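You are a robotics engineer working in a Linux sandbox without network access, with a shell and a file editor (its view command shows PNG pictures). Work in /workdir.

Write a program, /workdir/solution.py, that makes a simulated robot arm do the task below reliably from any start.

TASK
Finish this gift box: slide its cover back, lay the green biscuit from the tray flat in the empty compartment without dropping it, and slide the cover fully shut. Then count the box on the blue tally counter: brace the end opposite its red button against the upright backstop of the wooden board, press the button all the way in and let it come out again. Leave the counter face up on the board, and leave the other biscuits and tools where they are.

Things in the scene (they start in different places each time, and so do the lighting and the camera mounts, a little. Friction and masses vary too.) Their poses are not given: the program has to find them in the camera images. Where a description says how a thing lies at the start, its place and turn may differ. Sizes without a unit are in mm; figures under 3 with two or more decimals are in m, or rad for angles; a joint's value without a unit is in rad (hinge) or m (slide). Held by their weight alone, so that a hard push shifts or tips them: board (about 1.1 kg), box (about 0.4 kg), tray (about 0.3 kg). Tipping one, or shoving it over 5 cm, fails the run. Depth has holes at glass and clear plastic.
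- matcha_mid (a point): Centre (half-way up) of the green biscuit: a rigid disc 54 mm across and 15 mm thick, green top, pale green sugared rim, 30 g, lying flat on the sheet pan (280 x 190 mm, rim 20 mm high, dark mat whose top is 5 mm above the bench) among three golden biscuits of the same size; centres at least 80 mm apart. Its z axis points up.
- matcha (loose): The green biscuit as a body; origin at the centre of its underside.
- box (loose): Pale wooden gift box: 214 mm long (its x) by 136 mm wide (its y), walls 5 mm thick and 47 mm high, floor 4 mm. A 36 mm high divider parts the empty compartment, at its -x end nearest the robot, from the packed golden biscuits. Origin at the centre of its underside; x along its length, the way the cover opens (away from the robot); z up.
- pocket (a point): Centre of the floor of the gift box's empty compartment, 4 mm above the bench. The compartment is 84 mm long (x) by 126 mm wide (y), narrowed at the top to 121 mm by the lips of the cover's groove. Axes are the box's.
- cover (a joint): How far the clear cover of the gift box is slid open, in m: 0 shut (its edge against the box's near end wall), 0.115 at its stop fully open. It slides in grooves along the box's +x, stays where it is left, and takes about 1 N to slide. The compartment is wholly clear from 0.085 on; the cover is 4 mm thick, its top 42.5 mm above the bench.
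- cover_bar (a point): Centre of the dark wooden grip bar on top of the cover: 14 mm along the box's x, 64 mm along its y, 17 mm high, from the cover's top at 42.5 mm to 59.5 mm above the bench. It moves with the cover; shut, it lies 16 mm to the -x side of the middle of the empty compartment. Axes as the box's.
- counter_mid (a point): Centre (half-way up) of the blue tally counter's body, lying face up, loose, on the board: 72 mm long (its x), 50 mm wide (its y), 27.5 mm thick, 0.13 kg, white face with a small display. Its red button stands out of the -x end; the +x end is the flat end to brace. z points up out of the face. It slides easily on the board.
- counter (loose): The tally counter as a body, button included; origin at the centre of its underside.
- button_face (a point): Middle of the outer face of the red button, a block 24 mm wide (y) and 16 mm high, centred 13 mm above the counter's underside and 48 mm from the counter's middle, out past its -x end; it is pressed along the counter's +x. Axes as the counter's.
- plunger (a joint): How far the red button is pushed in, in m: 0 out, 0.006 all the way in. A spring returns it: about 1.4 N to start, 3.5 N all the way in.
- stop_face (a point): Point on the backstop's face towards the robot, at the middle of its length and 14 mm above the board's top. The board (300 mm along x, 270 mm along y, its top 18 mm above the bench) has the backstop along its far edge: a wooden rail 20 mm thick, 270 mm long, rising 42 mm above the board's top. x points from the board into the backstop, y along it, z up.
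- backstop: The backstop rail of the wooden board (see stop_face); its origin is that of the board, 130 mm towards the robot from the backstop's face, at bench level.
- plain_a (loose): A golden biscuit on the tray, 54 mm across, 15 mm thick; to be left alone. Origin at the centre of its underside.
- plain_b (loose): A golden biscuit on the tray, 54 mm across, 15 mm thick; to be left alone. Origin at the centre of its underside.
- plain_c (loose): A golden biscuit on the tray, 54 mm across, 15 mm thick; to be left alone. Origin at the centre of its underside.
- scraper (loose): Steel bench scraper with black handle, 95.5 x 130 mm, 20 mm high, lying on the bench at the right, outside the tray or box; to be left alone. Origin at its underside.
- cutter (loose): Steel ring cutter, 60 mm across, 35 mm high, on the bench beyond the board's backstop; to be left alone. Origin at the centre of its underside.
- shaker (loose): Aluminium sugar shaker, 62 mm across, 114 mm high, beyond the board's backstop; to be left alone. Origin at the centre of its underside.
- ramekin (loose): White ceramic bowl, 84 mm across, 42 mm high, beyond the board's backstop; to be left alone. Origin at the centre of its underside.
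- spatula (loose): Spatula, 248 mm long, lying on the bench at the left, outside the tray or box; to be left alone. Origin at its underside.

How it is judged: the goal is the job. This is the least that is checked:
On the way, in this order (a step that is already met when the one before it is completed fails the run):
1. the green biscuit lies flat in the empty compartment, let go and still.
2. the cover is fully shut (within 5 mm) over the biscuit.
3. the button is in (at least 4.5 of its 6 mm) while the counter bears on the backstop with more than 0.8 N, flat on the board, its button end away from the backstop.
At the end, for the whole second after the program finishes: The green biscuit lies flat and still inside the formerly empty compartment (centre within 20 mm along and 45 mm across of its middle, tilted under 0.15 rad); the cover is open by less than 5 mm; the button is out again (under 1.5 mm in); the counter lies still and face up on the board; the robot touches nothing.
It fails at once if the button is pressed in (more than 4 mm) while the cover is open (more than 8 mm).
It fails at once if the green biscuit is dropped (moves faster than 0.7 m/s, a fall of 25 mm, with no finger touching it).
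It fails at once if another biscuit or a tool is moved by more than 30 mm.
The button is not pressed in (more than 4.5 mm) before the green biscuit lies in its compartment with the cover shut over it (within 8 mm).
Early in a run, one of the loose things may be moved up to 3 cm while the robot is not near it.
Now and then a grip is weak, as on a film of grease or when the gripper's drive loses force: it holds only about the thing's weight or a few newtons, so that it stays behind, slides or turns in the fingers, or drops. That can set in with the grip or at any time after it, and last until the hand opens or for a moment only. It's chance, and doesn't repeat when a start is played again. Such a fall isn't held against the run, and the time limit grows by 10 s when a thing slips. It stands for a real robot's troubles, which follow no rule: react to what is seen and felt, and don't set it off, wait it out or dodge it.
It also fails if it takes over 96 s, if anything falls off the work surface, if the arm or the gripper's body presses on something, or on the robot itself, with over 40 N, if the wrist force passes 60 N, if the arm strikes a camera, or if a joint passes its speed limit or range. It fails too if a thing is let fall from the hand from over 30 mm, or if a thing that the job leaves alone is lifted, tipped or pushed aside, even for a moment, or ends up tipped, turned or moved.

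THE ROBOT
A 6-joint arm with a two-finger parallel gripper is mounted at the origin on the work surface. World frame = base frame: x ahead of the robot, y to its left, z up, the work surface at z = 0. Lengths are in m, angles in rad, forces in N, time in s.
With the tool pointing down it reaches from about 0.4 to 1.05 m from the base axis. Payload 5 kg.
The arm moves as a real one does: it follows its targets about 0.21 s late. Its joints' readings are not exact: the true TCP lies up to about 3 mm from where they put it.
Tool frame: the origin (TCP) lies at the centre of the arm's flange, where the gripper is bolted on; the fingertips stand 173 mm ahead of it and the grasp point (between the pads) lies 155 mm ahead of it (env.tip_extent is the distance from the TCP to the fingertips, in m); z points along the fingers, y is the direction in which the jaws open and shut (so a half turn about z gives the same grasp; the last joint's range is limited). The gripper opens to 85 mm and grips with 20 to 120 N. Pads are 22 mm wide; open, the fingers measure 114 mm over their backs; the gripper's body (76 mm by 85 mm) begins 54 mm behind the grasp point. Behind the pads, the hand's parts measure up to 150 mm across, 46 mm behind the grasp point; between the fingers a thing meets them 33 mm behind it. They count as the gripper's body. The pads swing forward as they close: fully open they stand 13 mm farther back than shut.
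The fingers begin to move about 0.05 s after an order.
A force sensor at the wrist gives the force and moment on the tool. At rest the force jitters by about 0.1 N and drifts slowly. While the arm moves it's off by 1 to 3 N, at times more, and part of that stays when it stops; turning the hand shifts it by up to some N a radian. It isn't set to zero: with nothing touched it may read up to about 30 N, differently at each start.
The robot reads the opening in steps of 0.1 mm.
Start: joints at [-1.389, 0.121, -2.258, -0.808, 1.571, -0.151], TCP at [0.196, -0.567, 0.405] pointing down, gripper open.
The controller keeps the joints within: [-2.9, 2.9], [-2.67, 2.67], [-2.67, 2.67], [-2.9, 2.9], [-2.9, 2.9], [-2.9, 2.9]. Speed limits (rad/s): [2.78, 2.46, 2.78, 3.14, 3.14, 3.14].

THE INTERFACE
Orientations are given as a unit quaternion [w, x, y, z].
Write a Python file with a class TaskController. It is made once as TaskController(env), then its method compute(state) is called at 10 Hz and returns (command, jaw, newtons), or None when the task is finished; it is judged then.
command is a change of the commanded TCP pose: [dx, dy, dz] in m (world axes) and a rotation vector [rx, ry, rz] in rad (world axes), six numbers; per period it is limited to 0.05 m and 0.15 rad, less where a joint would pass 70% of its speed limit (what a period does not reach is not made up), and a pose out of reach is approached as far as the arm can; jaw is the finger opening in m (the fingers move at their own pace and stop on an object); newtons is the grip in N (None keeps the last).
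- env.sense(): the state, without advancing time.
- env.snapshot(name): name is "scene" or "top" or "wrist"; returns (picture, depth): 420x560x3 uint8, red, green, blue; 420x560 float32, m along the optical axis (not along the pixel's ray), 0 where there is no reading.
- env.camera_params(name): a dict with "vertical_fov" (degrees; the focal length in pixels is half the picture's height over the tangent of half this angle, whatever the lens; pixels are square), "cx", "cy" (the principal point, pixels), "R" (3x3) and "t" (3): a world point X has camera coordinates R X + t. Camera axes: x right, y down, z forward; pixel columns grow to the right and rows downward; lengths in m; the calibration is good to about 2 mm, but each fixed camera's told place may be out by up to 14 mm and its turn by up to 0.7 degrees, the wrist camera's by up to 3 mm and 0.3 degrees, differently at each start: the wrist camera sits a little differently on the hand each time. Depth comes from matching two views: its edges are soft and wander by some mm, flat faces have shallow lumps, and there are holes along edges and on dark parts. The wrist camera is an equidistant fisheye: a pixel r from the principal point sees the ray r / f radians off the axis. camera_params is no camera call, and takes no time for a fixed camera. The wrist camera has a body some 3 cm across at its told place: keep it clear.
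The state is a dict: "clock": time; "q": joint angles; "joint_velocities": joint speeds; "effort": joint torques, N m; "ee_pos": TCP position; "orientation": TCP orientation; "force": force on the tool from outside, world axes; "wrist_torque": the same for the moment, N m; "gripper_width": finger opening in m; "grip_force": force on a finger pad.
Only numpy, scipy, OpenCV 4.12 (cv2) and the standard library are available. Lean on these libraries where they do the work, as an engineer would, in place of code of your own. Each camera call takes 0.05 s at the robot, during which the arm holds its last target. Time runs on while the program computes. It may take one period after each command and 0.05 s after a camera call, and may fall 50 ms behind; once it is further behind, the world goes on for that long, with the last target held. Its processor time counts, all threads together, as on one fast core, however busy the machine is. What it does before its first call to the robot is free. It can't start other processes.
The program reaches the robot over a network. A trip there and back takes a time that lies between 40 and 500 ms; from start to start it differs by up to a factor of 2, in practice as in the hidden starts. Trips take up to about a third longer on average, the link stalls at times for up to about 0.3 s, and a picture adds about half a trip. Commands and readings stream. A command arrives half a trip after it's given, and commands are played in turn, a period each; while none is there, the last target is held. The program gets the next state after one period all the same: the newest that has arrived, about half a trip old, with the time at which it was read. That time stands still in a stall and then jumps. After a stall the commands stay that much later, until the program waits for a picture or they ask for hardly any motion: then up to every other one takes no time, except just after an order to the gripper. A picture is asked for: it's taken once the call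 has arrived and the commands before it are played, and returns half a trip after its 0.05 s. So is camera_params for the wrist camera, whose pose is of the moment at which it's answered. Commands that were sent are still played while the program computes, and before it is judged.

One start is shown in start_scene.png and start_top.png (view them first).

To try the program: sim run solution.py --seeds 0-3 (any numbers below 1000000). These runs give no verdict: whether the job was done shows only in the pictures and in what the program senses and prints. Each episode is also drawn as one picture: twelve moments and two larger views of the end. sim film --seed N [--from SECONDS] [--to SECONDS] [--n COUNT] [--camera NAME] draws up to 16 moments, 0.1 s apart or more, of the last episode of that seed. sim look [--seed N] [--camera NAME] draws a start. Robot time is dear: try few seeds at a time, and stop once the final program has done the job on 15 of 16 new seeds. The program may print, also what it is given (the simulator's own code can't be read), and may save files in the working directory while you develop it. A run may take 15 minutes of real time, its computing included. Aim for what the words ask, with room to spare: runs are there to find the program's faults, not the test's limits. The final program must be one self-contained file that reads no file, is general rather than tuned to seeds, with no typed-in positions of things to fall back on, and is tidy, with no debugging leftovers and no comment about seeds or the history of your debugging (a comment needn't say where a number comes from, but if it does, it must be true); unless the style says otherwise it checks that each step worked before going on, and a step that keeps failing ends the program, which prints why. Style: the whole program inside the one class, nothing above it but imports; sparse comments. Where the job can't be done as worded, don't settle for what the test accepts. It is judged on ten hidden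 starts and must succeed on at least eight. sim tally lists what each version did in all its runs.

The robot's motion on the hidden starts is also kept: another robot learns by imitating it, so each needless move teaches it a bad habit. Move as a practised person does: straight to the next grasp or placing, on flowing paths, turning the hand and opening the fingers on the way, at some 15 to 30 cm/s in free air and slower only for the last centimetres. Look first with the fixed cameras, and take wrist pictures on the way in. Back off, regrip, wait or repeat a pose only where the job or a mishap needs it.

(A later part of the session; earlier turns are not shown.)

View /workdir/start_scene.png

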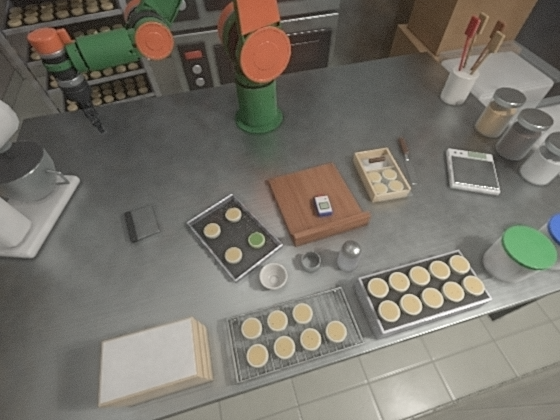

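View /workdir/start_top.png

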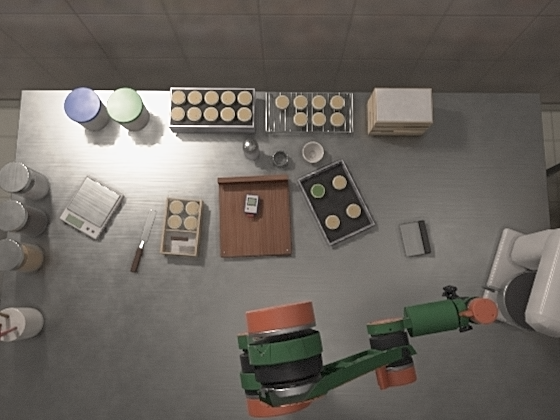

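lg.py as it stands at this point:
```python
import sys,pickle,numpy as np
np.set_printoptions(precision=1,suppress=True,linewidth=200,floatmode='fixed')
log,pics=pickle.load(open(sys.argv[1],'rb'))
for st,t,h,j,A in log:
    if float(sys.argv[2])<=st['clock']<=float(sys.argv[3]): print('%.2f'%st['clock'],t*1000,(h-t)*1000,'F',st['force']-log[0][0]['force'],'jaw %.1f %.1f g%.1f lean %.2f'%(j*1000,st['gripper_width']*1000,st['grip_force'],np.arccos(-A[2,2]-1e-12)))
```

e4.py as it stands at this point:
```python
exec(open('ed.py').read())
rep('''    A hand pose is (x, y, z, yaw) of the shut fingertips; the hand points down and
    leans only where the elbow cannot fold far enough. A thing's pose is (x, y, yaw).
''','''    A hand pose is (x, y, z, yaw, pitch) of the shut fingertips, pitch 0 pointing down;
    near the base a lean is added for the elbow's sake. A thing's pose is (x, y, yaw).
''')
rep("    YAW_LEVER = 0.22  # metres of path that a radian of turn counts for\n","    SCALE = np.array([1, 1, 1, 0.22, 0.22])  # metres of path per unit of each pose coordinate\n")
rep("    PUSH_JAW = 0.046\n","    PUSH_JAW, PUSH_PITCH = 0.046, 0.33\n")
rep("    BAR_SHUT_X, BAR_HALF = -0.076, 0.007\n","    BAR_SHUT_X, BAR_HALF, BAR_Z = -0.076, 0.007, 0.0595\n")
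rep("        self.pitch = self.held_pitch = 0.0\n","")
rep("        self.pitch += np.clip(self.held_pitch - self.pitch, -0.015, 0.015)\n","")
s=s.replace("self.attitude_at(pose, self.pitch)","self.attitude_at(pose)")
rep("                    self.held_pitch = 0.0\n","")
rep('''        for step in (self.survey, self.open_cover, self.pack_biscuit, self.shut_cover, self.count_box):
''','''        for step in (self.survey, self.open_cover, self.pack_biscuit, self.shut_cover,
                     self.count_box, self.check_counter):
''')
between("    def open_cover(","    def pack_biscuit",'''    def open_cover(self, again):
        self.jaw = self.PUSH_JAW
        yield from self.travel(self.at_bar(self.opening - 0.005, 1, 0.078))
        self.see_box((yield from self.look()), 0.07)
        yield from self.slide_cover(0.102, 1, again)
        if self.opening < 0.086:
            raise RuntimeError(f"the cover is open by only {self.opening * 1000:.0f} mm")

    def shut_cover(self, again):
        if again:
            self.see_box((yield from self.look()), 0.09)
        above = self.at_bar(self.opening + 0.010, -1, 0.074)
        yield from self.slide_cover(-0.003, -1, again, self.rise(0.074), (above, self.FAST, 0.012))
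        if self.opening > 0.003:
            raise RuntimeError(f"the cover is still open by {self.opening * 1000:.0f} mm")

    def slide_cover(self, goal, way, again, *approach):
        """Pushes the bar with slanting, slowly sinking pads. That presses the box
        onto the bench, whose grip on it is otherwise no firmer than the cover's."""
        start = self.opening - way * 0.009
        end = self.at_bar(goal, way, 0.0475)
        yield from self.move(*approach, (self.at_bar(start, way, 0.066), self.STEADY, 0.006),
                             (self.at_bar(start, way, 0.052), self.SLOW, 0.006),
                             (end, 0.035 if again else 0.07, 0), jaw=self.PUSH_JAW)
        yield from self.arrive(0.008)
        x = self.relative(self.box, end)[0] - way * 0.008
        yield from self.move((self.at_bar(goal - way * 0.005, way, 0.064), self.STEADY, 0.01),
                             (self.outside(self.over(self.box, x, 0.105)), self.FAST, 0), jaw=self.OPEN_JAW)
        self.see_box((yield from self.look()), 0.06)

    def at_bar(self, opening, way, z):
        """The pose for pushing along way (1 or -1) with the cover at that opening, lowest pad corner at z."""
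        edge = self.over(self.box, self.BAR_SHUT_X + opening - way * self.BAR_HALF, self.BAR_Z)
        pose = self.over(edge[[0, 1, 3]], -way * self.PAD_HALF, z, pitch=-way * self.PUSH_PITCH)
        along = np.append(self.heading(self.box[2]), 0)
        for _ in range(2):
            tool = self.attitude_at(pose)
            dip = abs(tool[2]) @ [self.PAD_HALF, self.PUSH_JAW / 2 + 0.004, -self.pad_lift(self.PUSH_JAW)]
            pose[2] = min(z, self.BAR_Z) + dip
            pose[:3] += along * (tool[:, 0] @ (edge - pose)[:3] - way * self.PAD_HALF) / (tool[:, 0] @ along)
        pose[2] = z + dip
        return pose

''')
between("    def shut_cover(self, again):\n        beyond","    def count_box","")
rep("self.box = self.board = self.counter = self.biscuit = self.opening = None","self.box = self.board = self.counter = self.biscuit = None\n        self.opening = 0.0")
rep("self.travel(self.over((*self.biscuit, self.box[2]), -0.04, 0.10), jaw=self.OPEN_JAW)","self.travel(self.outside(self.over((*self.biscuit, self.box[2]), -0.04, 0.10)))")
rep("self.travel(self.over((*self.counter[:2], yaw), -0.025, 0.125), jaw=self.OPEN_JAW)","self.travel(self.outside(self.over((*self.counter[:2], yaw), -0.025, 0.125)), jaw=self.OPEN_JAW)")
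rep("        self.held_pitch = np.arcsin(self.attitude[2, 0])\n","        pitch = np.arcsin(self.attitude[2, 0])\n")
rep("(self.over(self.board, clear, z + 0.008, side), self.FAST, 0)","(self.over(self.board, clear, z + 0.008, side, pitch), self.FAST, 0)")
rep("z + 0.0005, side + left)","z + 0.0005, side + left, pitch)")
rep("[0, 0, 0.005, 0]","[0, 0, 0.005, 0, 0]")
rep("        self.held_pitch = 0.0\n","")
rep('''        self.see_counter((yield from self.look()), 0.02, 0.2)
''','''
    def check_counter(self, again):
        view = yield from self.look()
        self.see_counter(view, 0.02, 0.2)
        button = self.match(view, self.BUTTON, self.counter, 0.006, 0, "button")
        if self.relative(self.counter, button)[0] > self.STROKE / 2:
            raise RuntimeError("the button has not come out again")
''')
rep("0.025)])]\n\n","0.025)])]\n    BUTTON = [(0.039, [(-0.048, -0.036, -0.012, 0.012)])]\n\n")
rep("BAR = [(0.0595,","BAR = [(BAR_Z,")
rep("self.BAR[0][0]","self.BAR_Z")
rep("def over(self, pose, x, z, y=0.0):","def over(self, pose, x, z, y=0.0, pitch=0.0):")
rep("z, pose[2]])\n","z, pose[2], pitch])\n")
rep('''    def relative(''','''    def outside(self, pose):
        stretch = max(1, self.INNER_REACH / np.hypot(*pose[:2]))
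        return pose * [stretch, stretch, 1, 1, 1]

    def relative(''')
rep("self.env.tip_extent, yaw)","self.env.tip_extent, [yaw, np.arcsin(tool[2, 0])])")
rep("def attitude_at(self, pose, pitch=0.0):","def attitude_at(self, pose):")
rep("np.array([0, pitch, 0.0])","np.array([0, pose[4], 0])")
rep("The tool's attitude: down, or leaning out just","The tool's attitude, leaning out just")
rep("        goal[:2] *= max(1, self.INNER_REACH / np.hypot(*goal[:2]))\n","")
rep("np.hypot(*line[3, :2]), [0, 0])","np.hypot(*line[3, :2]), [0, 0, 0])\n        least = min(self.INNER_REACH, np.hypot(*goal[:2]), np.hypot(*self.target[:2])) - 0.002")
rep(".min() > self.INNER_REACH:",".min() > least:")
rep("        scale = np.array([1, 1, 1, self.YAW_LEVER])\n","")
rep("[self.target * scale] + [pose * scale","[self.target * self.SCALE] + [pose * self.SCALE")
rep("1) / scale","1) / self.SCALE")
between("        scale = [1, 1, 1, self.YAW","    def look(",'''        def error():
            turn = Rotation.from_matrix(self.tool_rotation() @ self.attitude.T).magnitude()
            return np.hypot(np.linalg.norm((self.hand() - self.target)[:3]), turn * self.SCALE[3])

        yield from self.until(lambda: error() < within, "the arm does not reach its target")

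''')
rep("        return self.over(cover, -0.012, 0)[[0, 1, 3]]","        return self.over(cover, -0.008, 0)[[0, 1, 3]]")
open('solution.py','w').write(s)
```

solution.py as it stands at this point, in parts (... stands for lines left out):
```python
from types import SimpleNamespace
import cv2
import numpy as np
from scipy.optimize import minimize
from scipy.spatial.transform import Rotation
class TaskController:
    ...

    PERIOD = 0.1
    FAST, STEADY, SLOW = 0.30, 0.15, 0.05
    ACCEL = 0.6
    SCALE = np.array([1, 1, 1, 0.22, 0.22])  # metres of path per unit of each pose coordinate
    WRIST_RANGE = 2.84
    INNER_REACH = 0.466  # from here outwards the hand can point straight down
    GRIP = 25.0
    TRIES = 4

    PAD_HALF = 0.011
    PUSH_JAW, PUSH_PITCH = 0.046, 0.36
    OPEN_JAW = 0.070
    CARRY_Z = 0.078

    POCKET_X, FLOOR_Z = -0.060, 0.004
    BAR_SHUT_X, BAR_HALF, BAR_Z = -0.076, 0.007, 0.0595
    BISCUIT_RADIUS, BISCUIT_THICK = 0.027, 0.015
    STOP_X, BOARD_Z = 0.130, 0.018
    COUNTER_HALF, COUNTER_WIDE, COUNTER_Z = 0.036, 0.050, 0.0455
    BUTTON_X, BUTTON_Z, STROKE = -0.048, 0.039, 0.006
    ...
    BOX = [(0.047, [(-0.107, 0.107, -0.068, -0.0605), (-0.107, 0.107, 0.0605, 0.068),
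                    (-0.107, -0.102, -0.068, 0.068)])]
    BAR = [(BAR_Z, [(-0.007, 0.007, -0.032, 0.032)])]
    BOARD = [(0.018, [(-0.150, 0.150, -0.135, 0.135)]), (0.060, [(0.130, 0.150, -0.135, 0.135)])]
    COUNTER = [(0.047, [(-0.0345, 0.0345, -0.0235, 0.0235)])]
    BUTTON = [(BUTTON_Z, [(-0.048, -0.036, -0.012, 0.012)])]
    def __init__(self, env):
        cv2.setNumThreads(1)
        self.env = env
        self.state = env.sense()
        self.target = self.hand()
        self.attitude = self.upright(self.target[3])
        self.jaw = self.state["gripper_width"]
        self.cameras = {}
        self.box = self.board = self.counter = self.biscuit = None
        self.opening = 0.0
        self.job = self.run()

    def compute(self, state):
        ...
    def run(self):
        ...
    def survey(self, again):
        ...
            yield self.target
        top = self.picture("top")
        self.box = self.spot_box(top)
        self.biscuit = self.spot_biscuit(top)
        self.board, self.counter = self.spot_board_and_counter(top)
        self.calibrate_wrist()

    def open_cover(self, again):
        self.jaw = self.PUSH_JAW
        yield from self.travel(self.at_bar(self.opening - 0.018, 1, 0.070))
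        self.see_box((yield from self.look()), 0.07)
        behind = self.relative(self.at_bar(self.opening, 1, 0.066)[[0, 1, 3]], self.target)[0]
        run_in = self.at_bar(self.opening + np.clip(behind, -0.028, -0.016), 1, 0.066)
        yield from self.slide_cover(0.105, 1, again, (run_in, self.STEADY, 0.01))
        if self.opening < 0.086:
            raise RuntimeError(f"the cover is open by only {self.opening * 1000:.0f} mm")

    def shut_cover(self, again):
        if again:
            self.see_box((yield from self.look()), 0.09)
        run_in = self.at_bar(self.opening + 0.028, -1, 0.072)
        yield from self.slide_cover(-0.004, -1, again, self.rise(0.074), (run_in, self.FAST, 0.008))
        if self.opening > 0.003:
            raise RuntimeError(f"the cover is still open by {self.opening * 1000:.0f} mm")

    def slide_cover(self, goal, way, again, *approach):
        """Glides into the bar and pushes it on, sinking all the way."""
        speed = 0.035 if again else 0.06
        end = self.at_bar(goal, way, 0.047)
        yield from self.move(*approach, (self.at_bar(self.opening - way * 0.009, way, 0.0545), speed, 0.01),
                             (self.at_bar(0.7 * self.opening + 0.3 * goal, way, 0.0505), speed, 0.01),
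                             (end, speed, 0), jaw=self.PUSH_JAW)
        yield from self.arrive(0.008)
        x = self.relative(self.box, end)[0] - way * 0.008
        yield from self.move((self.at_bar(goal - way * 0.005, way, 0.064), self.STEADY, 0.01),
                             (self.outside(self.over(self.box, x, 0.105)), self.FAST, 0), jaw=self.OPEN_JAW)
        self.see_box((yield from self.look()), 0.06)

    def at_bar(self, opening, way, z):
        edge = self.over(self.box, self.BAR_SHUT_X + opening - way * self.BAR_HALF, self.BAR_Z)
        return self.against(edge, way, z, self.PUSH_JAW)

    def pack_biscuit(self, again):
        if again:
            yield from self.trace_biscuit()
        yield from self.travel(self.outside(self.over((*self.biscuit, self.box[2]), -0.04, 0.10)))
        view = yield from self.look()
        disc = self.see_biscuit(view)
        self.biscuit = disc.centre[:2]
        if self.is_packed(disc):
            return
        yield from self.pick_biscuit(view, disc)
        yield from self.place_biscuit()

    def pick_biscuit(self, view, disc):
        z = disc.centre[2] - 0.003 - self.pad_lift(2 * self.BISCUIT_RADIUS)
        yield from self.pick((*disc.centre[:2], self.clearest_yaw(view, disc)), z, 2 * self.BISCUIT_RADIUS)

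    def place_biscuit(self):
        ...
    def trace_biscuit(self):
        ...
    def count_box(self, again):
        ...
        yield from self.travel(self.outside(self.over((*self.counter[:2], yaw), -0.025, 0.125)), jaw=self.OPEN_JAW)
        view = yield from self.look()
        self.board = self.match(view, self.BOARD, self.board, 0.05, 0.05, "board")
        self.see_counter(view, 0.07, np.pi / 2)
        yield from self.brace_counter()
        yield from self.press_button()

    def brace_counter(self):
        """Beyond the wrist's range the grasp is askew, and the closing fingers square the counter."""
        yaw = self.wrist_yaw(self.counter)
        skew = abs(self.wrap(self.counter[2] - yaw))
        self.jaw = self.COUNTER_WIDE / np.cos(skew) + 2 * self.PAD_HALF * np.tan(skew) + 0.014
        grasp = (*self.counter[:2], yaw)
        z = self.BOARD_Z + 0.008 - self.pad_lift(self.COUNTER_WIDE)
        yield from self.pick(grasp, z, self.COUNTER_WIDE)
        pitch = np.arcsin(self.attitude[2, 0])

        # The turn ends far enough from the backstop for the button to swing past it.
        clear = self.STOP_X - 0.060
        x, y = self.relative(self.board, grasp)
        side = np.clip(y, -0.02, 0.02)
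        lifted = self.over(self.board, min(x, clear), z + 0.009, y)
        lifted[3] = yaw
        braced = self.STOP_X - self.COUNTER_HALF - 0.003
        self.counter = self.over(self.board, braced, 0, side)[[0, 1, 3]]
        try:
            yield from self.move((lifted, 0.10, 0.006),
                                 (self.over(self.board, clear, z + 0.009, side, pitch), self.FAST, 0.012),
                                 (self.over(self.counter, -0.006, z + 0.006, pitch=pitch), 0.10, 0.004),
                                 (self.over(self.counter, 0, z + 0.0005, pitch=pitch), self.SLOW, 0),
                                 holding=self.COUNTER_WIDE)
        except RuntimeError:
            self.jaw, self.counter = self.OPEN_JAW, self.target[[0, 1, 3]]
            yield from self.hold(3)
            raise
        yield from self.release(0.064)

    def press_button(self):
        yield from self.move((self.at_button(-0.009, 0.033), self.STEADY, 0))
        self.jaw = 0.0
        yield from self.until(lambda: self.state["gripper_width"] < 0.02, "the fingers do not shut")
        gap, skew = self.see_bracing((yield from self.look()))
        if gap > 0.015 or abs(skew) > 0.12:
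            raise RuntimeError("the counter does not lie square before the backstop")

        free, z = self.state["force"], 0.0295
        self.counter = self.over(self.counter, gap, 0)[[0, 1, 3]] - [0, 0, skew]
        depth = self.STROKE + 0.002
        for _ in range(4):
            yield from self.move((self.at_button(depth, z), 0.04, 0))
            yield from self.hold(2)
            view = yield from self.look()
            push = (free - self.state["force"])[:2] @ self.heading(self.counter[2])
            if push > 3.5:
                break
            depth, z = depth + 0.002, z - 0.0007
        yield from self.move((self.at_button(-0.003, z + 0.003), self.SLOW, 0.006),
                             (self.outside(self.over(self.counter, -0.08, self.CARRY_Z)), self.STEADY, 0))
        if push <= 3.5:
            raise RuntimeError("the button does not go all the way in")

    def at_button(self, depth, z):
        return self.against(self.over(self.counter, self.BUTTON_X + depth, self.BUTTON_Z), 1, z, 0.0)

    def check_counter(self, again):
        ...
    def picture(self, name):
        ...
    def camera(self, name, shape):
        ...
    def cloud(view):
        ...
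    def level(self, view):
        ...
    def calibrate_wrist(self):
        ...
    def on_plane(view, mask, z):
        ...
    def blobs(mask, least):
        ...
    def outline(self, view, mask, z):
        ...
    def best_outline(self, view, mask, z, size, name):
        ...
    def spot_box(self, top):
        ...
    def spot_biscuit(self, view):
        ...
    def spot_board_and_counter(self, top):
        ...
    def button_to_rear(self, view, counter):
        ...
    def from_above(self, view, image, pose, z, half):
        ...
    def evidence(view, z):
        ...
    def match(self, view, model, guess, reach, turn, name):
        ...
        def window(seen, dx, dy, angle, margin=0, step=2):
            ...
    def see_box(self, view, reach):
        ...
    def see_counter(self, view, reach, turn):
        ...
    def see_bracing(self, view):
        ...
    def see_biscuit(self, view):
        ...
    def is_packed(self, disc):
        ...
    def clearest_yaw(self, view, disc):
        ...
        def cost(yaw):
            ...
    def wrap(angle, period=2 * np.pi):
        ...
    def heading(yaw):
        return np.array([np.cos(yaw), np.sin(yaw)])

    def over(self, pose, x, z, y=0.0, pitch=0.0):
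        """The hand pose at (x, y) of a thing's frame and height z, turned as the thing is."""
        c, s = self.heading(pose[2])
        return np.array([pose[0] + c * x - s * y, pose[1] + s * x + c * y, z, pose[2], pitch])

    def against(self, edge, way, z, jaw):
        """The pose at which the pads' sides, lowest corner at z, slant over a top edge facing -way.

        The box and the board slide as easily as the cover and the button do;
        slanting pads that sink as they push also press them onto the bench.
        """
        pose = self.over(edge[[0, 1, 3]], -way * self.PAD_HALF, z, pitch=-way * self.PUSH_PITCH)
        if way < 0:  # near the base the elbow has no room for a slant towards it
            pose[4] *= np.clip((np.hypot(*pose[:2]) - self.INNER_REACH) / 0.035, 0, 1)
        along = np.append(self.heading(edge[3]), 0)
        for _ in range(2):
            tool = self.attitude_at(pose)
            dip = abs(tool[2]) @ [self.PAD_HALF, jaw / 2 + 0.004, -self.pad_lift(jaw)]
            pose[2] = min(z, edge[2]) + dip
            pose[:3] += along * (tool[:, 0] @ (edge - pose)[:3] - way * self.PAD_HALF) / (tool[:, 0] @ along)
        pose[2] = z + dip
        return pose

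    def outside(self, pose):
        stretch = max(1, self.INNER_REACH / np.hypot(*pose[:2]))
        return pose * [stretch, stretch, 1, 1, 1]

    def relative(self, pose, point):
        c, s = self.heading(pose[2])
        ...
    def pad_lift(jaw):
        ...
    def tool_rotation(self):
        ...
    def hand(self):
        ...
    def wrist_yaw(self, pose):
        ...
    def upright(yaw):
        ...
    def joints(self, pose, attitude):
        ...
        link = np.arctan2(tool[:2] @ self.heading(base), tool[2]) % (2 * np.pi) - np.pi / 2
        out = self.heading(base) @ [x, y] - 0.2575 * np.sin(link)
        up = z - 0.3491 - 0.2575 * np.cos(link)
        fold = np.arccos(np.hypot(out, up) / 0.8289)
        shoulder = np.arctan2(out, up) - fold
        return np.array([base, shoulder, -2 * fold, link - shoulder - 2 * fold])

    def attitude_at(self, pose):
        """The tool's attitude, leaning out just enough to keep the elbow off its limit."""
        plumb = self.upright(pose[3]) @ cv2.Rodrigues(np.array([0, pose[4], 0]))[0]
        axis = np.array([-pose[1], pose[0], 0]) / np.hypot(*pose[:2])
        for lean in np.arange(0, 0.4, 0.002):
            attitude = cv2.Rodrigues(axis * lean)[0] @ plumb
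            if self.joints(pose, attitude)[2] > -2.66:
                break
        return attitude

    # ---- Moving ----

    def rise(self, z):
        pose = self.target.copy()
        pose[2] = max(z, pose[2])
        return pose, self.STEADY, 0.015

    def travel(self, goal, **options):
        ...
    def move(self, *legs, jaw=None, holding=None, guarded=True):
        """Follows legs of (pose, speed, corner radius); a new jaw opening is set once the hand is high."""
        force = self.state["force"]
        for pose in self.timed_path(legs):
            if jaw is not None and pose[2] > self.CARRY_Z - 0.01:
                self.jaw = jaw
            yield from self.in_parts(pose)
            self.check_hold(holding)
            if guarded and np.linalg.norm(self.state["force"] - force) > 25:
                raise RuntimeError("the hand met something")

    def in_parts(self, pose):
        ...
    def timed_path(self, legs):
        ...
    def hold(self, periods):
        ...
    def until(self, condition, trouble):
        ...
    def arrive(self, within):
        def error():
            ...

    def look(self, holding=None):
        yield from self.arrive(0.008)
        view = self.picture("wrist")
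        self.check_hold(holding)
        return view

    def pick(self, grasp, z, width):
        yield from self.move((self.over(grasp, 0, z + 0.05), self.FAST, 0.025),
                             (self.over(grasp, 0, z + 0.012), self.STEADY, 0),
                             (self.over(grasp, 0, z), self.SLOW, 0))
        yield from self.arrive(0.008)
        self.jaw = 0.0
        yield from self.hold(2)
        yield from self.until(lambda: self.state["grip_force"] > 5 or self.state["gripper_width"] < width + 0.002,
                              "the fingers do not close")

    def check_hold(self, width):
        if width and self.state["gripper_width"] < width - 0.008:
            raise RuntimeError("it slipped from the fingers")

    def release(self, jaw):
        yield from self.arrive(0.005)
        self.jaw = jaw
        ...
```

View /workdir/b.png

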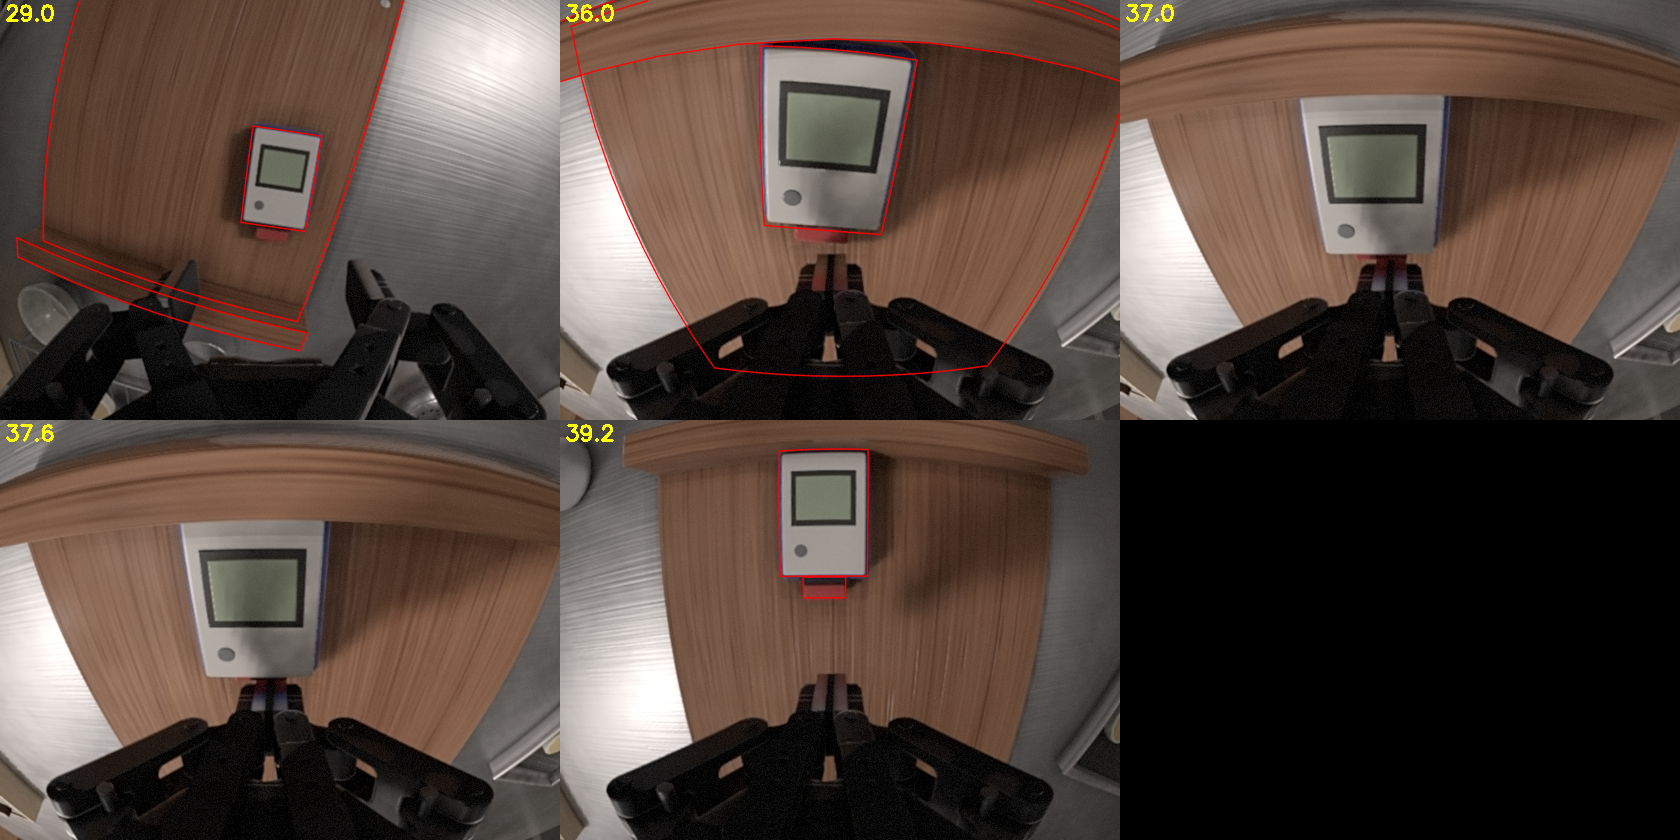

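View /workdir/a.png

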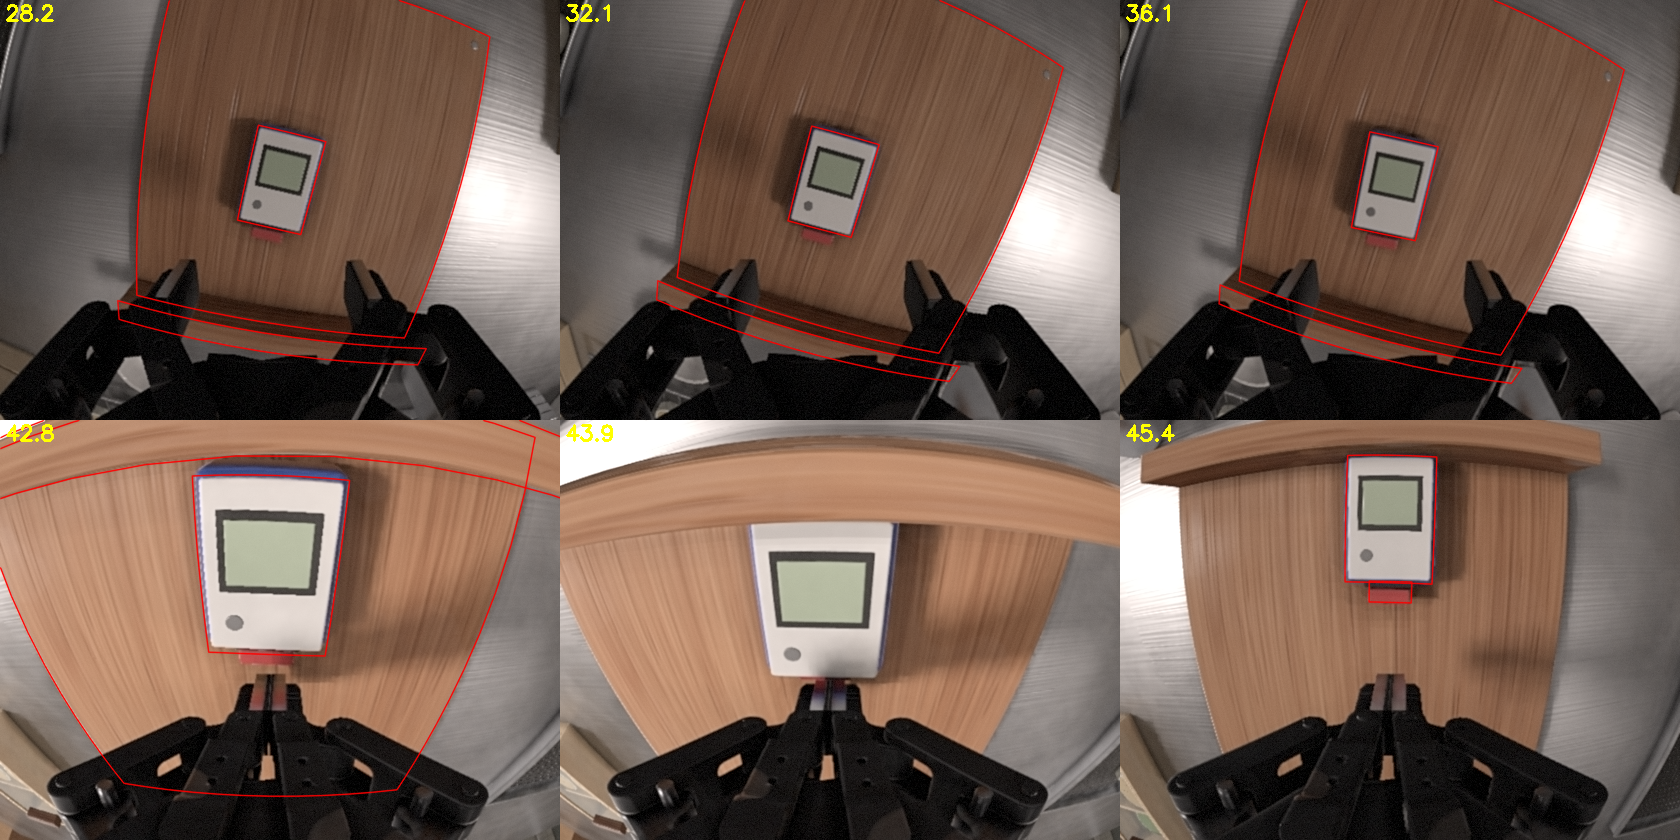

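```bash
cd /workdir; cat > e7.py <<'E'
exec(open('ed.py').read())
between("    def open_cover(","    def pack_biscuit",'''    def open_cover(self, again):
        self.jaw, self.slant = self.PUSH_JAW, -self.COVER_SLANT
        yield from self.travel(self.at_bar(self.opening - 0.018, 0.070))
        self.see_box((yield from self.look()), 0.07)
        behind = self.relative(self.at_bar(self.opening, 0.066)[[0, 1, 3]], self.target)[0]
        run_in = self.at_bar(self.opening + np.clip(behind, -0.028, -0.018), 0.066)
        yield from self.slide_cover(0.105, again, (run_in, 0.08, 0.01))
        if self.opening < 0.086:
            raise RuntimeError(f"the cover is open by only {self.opening * 1000:.0f} mm")

    def shut_cover(self, again):
        if again:
            self.see_box((yield from self.look()), 0.09)
        # Near the base the elbow may have no room for the full slant.
        for self.slant in np.linspace(self.COVER_SLANT, 0.01, 5):
            if not any(self.lean(self.at_bar(*spot)) for spot in ((-0.006, 0.050), (0.012, 0.058), (0.03, 0.066))):
                break
        run_in = self.at_bar(self.opening + 0.028, 0.072)
        yield from self.slide_cover(-0.004, again or self.slant < 0.25,
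                                    self.rise(0.074), (run_in, self.FAST, 0.008))
        if self.opening > 0.003:
            raise RuntimeError(f"the cover is still open by {self.opening * 1000:.0f} mm")

    def slide_cover(self, goal, gently, *approach):
        """Glides into the bar and pushes it on, sinking all the way; then lifts off and looks."""
        way, speed = -np.sign(self.slant), 0.03 if gently else 0.06
        first = self.opening + way * min(0.02, abs(goal - self.opening) / 2)
        yield from self.move(*approach, (self.at_bar(self.opening - way * 0.009, 0.055), 0.06, 0.01),
                             (self.at_bar(first, 0.0505), min(speed, 0.04), 0.01),
                             (self.at_bar(goal, 0.047), speed, 0), jaw=self.PUSH_JAW)
        yield from self.arrive(0.008)
        off = self.at_bar(goal - way * (0.034 if way < 0 else 0.012), 0.066)
        yield from self.move((off, self.STEADY, 0.012),
                             (self.outside(self.over(off[[0, 1, 3]], 0, 0.105)), self.FAST, 0), jaw=self.OPEN_JAW)
        self.see_box((yield from self.look()), 0.06)

    def at_bar(self, opening, z):
        x = self.BAR_SHUT_X + opening + np.sign(self.slant) * self.BAR_HALF
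        return self.against(self.over(self.box, x, self.BAR_Z), z, self.PUSH_JAW)

''')
between("    def against(","    def outside(",'''    def against(self, edge, z, jaw):
        """The pose at which the slanting pads' sides touch a top edge, their lowest corner at z.

        The box and the board slide about as easily as the cover and the button do;
        slanting pads that sink as they push also press them onto the bench.
        """
        side = -np.sign(self.slant) * self.PAD_HALF
        pose = self.over(edge[[0, 1, 3]], -side, z, pitch=self.slant)
        along = np.append(self.heading(edge[3]), 0)
        for _ in range(2):
            tool = self.attitude_at(pose)
            dip = abs(tool[2]) @ [self.PAD_HALF, jaw / 2 + 0.004, -self.pad_lift(jaw)]
            pose[2] = min(z, edge[2]) + dip
            pose[:3] += along * (tool[:, 0] @ (edge - pose)[:3] - side) / (tool[:, 0] @ along)
        pose[2] = z + dip
        return pose

''')
between("    def attitude_at(","    # ---- Moving",'''    def leaning(self, pose, lean):
        axis = np.array([-pose[1], pose[0], 0]) / np.hypot(*pose[:2])
        return cv2.Rodrigues(axis * lean)[0] @ self.upright(pose[3]) @ cv2.Rodrigues(np.array([0, pose[4], 0]))[0]

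    def lean(self, pose):
        """How far the tool must lean outwards to keep the elbow off its limit."""
        for lean in np.arange(0, 0.4, 0.002):
            if self.joints(pose, self.leaning(pose, lean))[2] > -2.66:
                break
        return lean

    def attitude_at(self, pose):
        return self.leaning(pose, self.lean(pose))

''')
rep("    PUSH_JAW, PUSH_PITCH = 0.046, 0.36\n","    PUSH_JAW = 0.046\n    COVER_SLANT, BUTTON_SLANT = 0.40, 0.40\n")
rep("        self.opening = 0.0\n","        self.opening = self.slant = 0.0\n")
rep("self.BUTTON_Z), 1, z, 0.0)","self.BUTTON_Z), z, 0.0)")
rep("    def press_button(self):\n","    def press_button(self):\n        self.slant = -self.BUTTON_SLANT\n")
rep("GRIP = 25.0","GRIP = 20.0")
between("    def brace_counter(","    def press_button",'''    def brace_counter(self):
        # Beyond the wrist's range the grasp is askew; the jaw opening then tells how much so it stays.
        yaw = self.wrist_yaw(self.counter)
        skew = self.wrap(self.counter[2] - yaw)
        skews = np.linspace(0, skew, 30)
        widths = self.COUNTER_WIDE / np.cos(skews) + 2 * self.PAD_HALF * np.tan(abs(skews))
        self.jaw = widths[-1] + 0.014
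        grasp = (*self.counter[:2], yaw)
        z = self.BOARD_Z + 0.007 - self.pad_lift(self.COUNTER_WIDE)
        yield from self.pick(grasp, z)
        pitch = np.arcsin(self.attitude[2, 0])

        # The turn ends far enough from the backstop for the button to swing past it.
        clear = self.STOP_X - 0.060
        x, y = self.relative(self.board, grasp)
        side = np.clip(y, -0.02, 0.02)
        lifted = self.over(self.board, min(x, clear), z + 0.009 + 0.03 * self.lean(self.target), y)
        lifted[3] = yaw
        turned = self.over(self.board, clear, z + 0.009, side, pitch)
        self.counter = self.over(self.board, self.STOP_X - self.COUNTER_HALF - self.SET_GAP, 0, side)[[0, 1, 3]]
        down = self.over(self.counter, 0, z + 0.0045, pitch=pitch)
        try:
            if abs(skew) > 0.02:
                yield from self.move((lifted, 0.10, 0))
                yield from self.hold(1)
                still = np.interp(self.state["gripper_width"] + 0.0004, widths, skews)
                turned[3] = down[3] = self.board[2] - still
            yield from self.move((lifted, 0.10, 0.006), (turned, self.FAST, 0.012), (down, 0.07, 0),
                                 holding=self.COUNTER_WIDE)
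        except RuntimeError:
            self.jaw, self.counter = self.OPEN_JAW, self.target[[0, 1, 3]]
            yield from self.hold(3)
            raise
        yield from self.release(self.state["gripper_width"] + 0.014)

''')
rep("    TRIES = 4\n","    TRIES = 4\n    SET_GAP = 0.003\n")
rep("gap > 0.015","gap > self.SET_GAP + 0.012")
rep("def pick(self, grasp, z, width)","def pick(self, grasp, z)")
rep("disc)), z, 2 * self.BISCUIT_RADIUS)","disc)), z)")
between('''        yield from self.until(lambda: self.state["grip_force"]''','''
    def check_hold''','')
rep("- force) > 25","- force) > 35")
open('solution.py','w').write(s)
E
python3 e7.py; python3 lg.py data/r_1799223533287.pkl 0 50 | awk -F'F \\[' '{split($2,a,"]");n=split(a[1],b," "); if(b[3]>10||b[3]<-10)print}'
cat > exp.py <<'E'

TaskController.SET_GAP=0.024
def pb(s):
    s.slant=-s.BUTTON_SLANT
    yield from s.move((s.at_button(-0.009, 0.034), s.STEADY, 0)); s.jaw=0.
    yield from s.hold(9)
    gap,skew=s.see_bracing((yield from s.look()))
    f=s.state['force'];h=s.heading(s.counter[2]);e0=s.at_button(0,.034)
    def show():
        d=f-s.state['force'];print('   x %.1f Fx %.2f Fz %.2f  ratio(c) %.2f (b) %.2f g %.1f'%((s.hand()-e0)[:2]@h*1000-gap*1000,d[:2]@h,-d[2],d[:2]@h/(1.28-d[2]),d[:2]@h/(12.1-d[2]),s.state['grip_force']))
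    for i,p in enumerate(s.move((s.at_button(gap+.014,.027),.02,0))):
        yield p
        if i>7 and i%2: show()
    for i in range(8):
        yield s.target
        if i%2:show()
    yield from s.look()
    yield from s.move((s.at_button(gap-.01,.035),.05,.005),(s.outside(s.over(s.counter,gap-.08,.078)),.15,0))
    s.counter=s.over(s.counter,gap+.008,0)[[0,1,3]]
TaskController.press_button=pb
E
cat solution.py hook.py exp.py > dev.py; sim run dev.py --seeds 3-6
```

```text
11.96 [ 447.1  419.6    8.9 -446.5    0.0] [ 0.7  0.2 -0.6  0.1  1.1] F [-2.5 -1.6 16.3] jaw 0.0 52.9 g22.8 lean 0.00
31.49 [ 633.4  130.4   25.6 -825.8    0.0] [ 1.0 -0.2 -0.4  0.1  2.0] F [-2.4  0.4 12.9] jaw 0.0 49.5 g23.7 lean 0.00
31.59 [ 633.7  130.2   31.4 -811.9    0.0] [  0.9  -0.1  -6.1 -13.7   2.3] F [-2.5  0.1 10.5] jaw 0.0 49.5 g24.5 lean 0.00
31.69 [ 634.5  129.6   31.9 -764.8    0.0] [  0.1   0.5  -6.6 -60.8   2.3] F [-2.6  0.0 10.5] jaw 0.0 49.5 g24.5 lean 0.00
33.29 [670.0 120.9  23.4  86.3   0.0] [ 0.4 -0.8  1.5 -1.8  3.5] F [-9.8  0.4 44.7] jaw 64.0 49.4 g31.8 lean 0.00
seed 3: ran (42.63 s, 0.29 s of it while the program computed)
  peaks (forces smoothed over 0.04 s; joint_speed as a share of its limit): {'wrist_N': 13.16, 'joint_speed': 0.52}
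  printed:
    4.9 box [569.5 359.2 134.8] open 7.0
    9.0 box [570.5 359.4 134.6] open 104.0
    12.3 disc [ 479.1 -359.7   13. ] tilt 0.005 low 5.4 inbox [-187.  -700.3] hand z 100.4
    pack_biscuit: it slipped from the fingers
    15.1 disc [ 477.7 -357.6   13. ] tilt 0.010 low 5.2 inbox [-188.2 -698. ] hand z 79.1
    16.4 disc [ 478.4 -358.9   13. ] tilt 0.003 low 5.4 inbox [-187.6 -699.5] hand z 100.2
    22.2 disc [510.4 349.5  84.1] tilt 0.004 low 76.5 inbox [-60.8  -1.7] hand z 78.7
    23.6 disc [511.3 351.   12.2] tilt 0.002 low 4.6 inbox [-59.8  -0.4] hand z 9.1
    29.1 box [564.5 358.6 134.8] open 1.0
    31.2 counter [525.  -15.2 -63.6] board [538.6 -63.3  16.7] inhand [18.7 -3. ] F [2.5 0.  0.1]
    36.0 counter [606.2 -42.2  15.8] board [538.6 -63.3  16.7] inhand [67.2  0.4] F [ 2.5 -0.1  0.5]
    36.0   gap 29.2 skew -0.033
       x -22.3 Fx 0.93 Fz 1.80  ratio(c) 0.30 (b) 0.07 g 0.7
       x -18.5 Fx 0.85 Fz 1.97  ratio(c) 0.26 (b) 0.06 g 0.8
       x -14.6 Fx 0.65 Fz 2.53  ratio(c) 0.17 (b) 0.04 g 1.0
       x -10.6 Fx 0.95 Fz 2.16  ratio(c) 0.28 (b) 0.07 g 0.9
       x -6.7 Fx 1.05 Fz 1.17  ratio(c) 0.43 (b) 0.08 g 0.6
       x -2.8 Fx 1.99 Fz 4.34  ratio(c) 0.35 (b) 0.12 g 1.8
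       x 1.3 Fx 3.70 Fz 9.00  ratio(c) 0.36 (b) 0.18 g 3.3
       x 5.3 Fx 5.10 Fz 11.44  ratio(c) 0.40 (b) 0.22 g 4.5
       x 10.6 Fx 5.20 Fz 12.54  ratio(c) 0.38 (b) 0.21 g 4.7
       x 11.3 Fx 4.93 Fz 10.77  ratio(c) 0.41 (b) 0.22 g 4.3
       x 11.3 Fx 4.86 Fz 10.48  ratio(c) 0.41 (b) 0.22 g 4.2
       x 11.4 Fx 4.84 Fz 10.45  ratio(c) 0.41 (b) 0.21 g 4.1
    41.2 counter [644.9 -40.9  -4.4] board [542.3 -62.8  49.2] inhand [89.9  1.2] F [2.4 0.1 0.4]
    Done.
    /workdir/data/r_1799223743149.pkl
seed 4: ran (35.97 s, 0.33 s of it while the program computed)
  peaks (forces smoothed over 0.04 s; joint_speed as a share of its limit): {'wrist_N': 30.39, 'joint_speed': 0.48}
  printed:
    2.9 box [ 472.  -224.8  -32.9] open 27.0
    6.8 box [ 475.  -225.9  -33. ] open 103.0
    9.9 disc [451.7 454.1  12.6] tilt 0.003 low 5.0 inbox [-45.7 678.8] hand z 100.5
    15.9 disc [ 416.2 -222.8   84. ] tilt 0.002 low 76.5 inbox [-74.9   9.2] hand z 79.2
    17.2 disc [ 430.5 -232.7   11.6] tilt 0.002 low 4.1 inbox [-60.2  -0.3] hand z 10.0
    22.9 box [ 488.7 -233.2  -33. ] open -1.0
    24.8 counter [ 524.2   56.8 -341.8] board [468.6  50.5 -84.6] inhand [29.9  6.8] F [-5.8 -0.8 -1.9]
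    29.5 counter [537.2  55.7 -87.9] board [468.6  50.5 -84.6] inhand [67.4  0.3] F [-5.7 -0.7 -2.1]
    29.5   gap 24.6 skew -0.003
       x -17.9 Fx 1.39 Fz 3.98  ratio(c) 0.26 (b) 0.09 g 1.4
       x -14.2 Fx 1.36 Fz 4.09  ratio(c) 0.25 (b) 0.08 g 1.4
       x -10.3 Fx 1.51 Fz 3.16  ratio(c) 0.34 (b) 0.10 g 1.3
       x -6.4 Fx 1.38 Fz 3.82  ratio(c) 0.27 (b) 0.09 g 1.4
       x -2.6 Fx 1.63 Fz 3.77  ratio(c) 0.32 (b) 0.10 g 1.4
       x 1.3 Fx 2.21 Fz 5.27  ratio(c) 0.34 (b) 0.13 g 1.9
       x 5.3 Fx 3.56 Fz 8.69  ratio(c) 0.36 (b) 0.17 g 3.2
       x 10.6 Fx 5.43 Fz 12.43  ratio(c) 0.40 (b) 0.22 g 4.8
       x 11.2 Fx 5.45 Fz 12.11  ratio(c) 0.41 (b) 0.22 g 4.7
       x 11.3 Fx 6.01 Fz 12.18  ratio(c) 0.45 (b) 0.25 g 4.9
       x 11.3 Fx 5.94 Fz 12.02  ratio(c) 0.45 (b) 0.25 g 5.0
    34.5 counter [572.7  52.5 -88.2] board [467.1  49.6 -84.6] inhand [91.6  0.6] F [-6.  -0.9 -2. ]
    Done.
    /workdir/data/r_1799223727642.pkl
seed 5: ran (41.27 s, 0.32 s of it while the program computed)
  peaks (forces smoothed over 0.04 s; joint_speed as a share of its limit): {'wrist_N': 20.1, 'joint_speed': 0.51}
  printed:
    5.2 box [425.  424.5 104.3] open 9.0
    9.3 box [428.  424.9 104.3] open 103.0
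    13.1 disc [ 559.  -426.2   12.8] tilt 0.003 low 5.2 inbox [  41.8 -860.1] hand z 100.6
    19.5 disc [367.7 416.7  83.2] tilt 0.005 low 75.5 inbox [-59.8  -1.8] hand z 78.3
    20.9 disc [366.9 418.3  11.6] tilt 0.003 low 4.0 inbox [-60.4  -0.2] hand z 9.8
    26.5 box [424.1 423.4 104.7] open -0.0
    29.0 counter [ 533.2   34.4 1289.4] board [534.9  85.1 -39.3] inhand [25.6 -0.5] F [ 1.2 -7.2 -1.4]
    34.8 counter [603.   61.5 -43.4] board [534.9  85.1 -39.3] inhand [68.3 -0.5] F [ 1.5 -6.9 -1.3]
    34.8   gap 23.9 skew 0.003
       x -18.4 Fx 2.00 Fz 5.37  ratio(c) 0.30 (b) 0.11 g 1.9
       x -14.5 Fx 1.50 Fz 4.43  ratio(c) 0.26 (b) 0.09 g 1.6
       x -10.9 Fx 1.89 Fz 5.34  ratio(c) 0.29 (b) 0.11 g 1.8
       x -6.8 Fx 0.16 Fz 0.68  ratio(c) 0.08 (b) 0.01 g 0.2
       x -3.0 Fx 2.33 Fz 6.36  ratio(c) 0.31 (b) 0.13 g 2.2
       x 1.0 Fx 3.07 Fz 6.79  ratio(c) 0.38 (b) 0.16 g 2.4
       x 4.9 Fx 5.37 Fz 9.86  ratio(c) 0.48 (b) 0.24 g 4.2
       x 10.7 Fx 7.03 Fz 18.01  ratio(c) 0.36 (b) 0.23 g 6.5
       x 11.5 Fx 5.15 Fz 14.24  ratio(c) 0.33 (b) 0.20 g 5.0
       x 11.4 Fx 4.83 Fz 12.78  ratio(c) 0.34 (b) 0.19 g 4.6
       x 11.4 Fx 4.95 Fz 12.72  ratio(c) 0.35 (b) 0.20 g 4.6
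    39.9 counter [637.9  60.7 -22.8] board [533.9  84.6 -46. ] inhand [91.3  1.1] F [ 1.1 -7.1 -0.9]
    Done.
    /workdir/data/r_1799223736192.pkl
seed 6: ran (42.25 s, 0.35 s of it while the program computed)
  peaks (forces smoothed over 0.04 s; joint_speed as a share of its limit): {'wrist_N': 25.58, 'joint_speed': 0.46}
  printed:
    5.6 box [425.3 366.7  90.3] open 17.0
    9.7 box [425.4 365.7  90.1] open 105.0
    12.8 disc [ 617.1 -294.7   13.1] tilt 0.001 low 5.6 inbox [ 131.5 -674.9] hand z 100.5
    18.2 disc [365.  358.2  84.4] tilt 0.004 low 76.8 inbox [-60.9  -3.1] hand z 78.4
    19.6 disc [365.3 361.   12.2] tilt 0.002 low 4.6 inbox [-60.3  -0.3] hand z 8.8
    25.4 box [419.7 364.2  89.9] open 1.0
    28.6 counter [ 512.8  110.7 3416.3] board [558.4  82.2 -30.7] inhand [14.8  6.7] F [-2.6  6.4  0.8]
    35.7 counter [627.5  99.8 -67.9] board [558.4  82.2 -30.7] inhand [67.7  0.1] F [-3.7  7.2  1. ]
    35.7   gap 25.0 skew -0.044
       x -19.4 Fx 1.83 Fz 5.00  ratio(c) 0.29 (b) 0.11 g 1.9
       x -15.5 Fx 3.86 Fz 9.70  ratio(c) 0.35 (b) 0.18 g 3.4
       x -11.5 Fx 5.23 Fz 14.98  ratio(c) 0.32 (b) 0.19 g 5.2
       x -7.8 Fx 3.47 Fz 10.00  ratio(c) 0.31 (b) 0.16 g 3.6
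       x -4.1 Fx 4.64 Fz 12.59  ratio(c) 0.33 (b) 0.19 g 4.4
       x -0.0 Fx 5.51 Fz 16.77  ratio(c) 0.31 (b) 0.19 g 5.8
       x 3.4 Fx 7.84 Fz 12.71  ratio(c) 0.56 (b) 0.32 g 6.0
       x 7.2 Fx 7.64 Fz 18.21  ratio(c) 0.39 (b) 0.25 g 7.0
       x 11.0 Fx 8.47 Fz 22.51  ratio(c) 0.36 (b) 0.24 g 8.3
       x 11.9 Fx 9.23 Fz 24.19  ratio(c) 0.36 (b) 0.25 g 8.8
       x 11.9 Fx 9.41 Fz 24.04  ratio(c) 0.37 (b) 0.26 g 8.9
       x 12.0 Fx 9.56 Fz 23.99  ratio(c) 0.38 (b) 0.26 g 8.9
    40.9 counter [662.5  99.9 -48.6] board [558.2  86.6 -23.7] inhand [90.   2.8] F [-3.5  7.4  0.8]
    Done.
    /workdir/data/r_1799223733801.pkl
seed 3 drawn, picture: /workdir/pics/film_41_3.png
seed 4 drawn, picture: /workdir/pics/film_41_4.png
seed 5 drawn, picture: /workdir/pics/film_41_5.png
seed 6 drawn, picture: /workdir/pics/film_41_6.png
4 run
```

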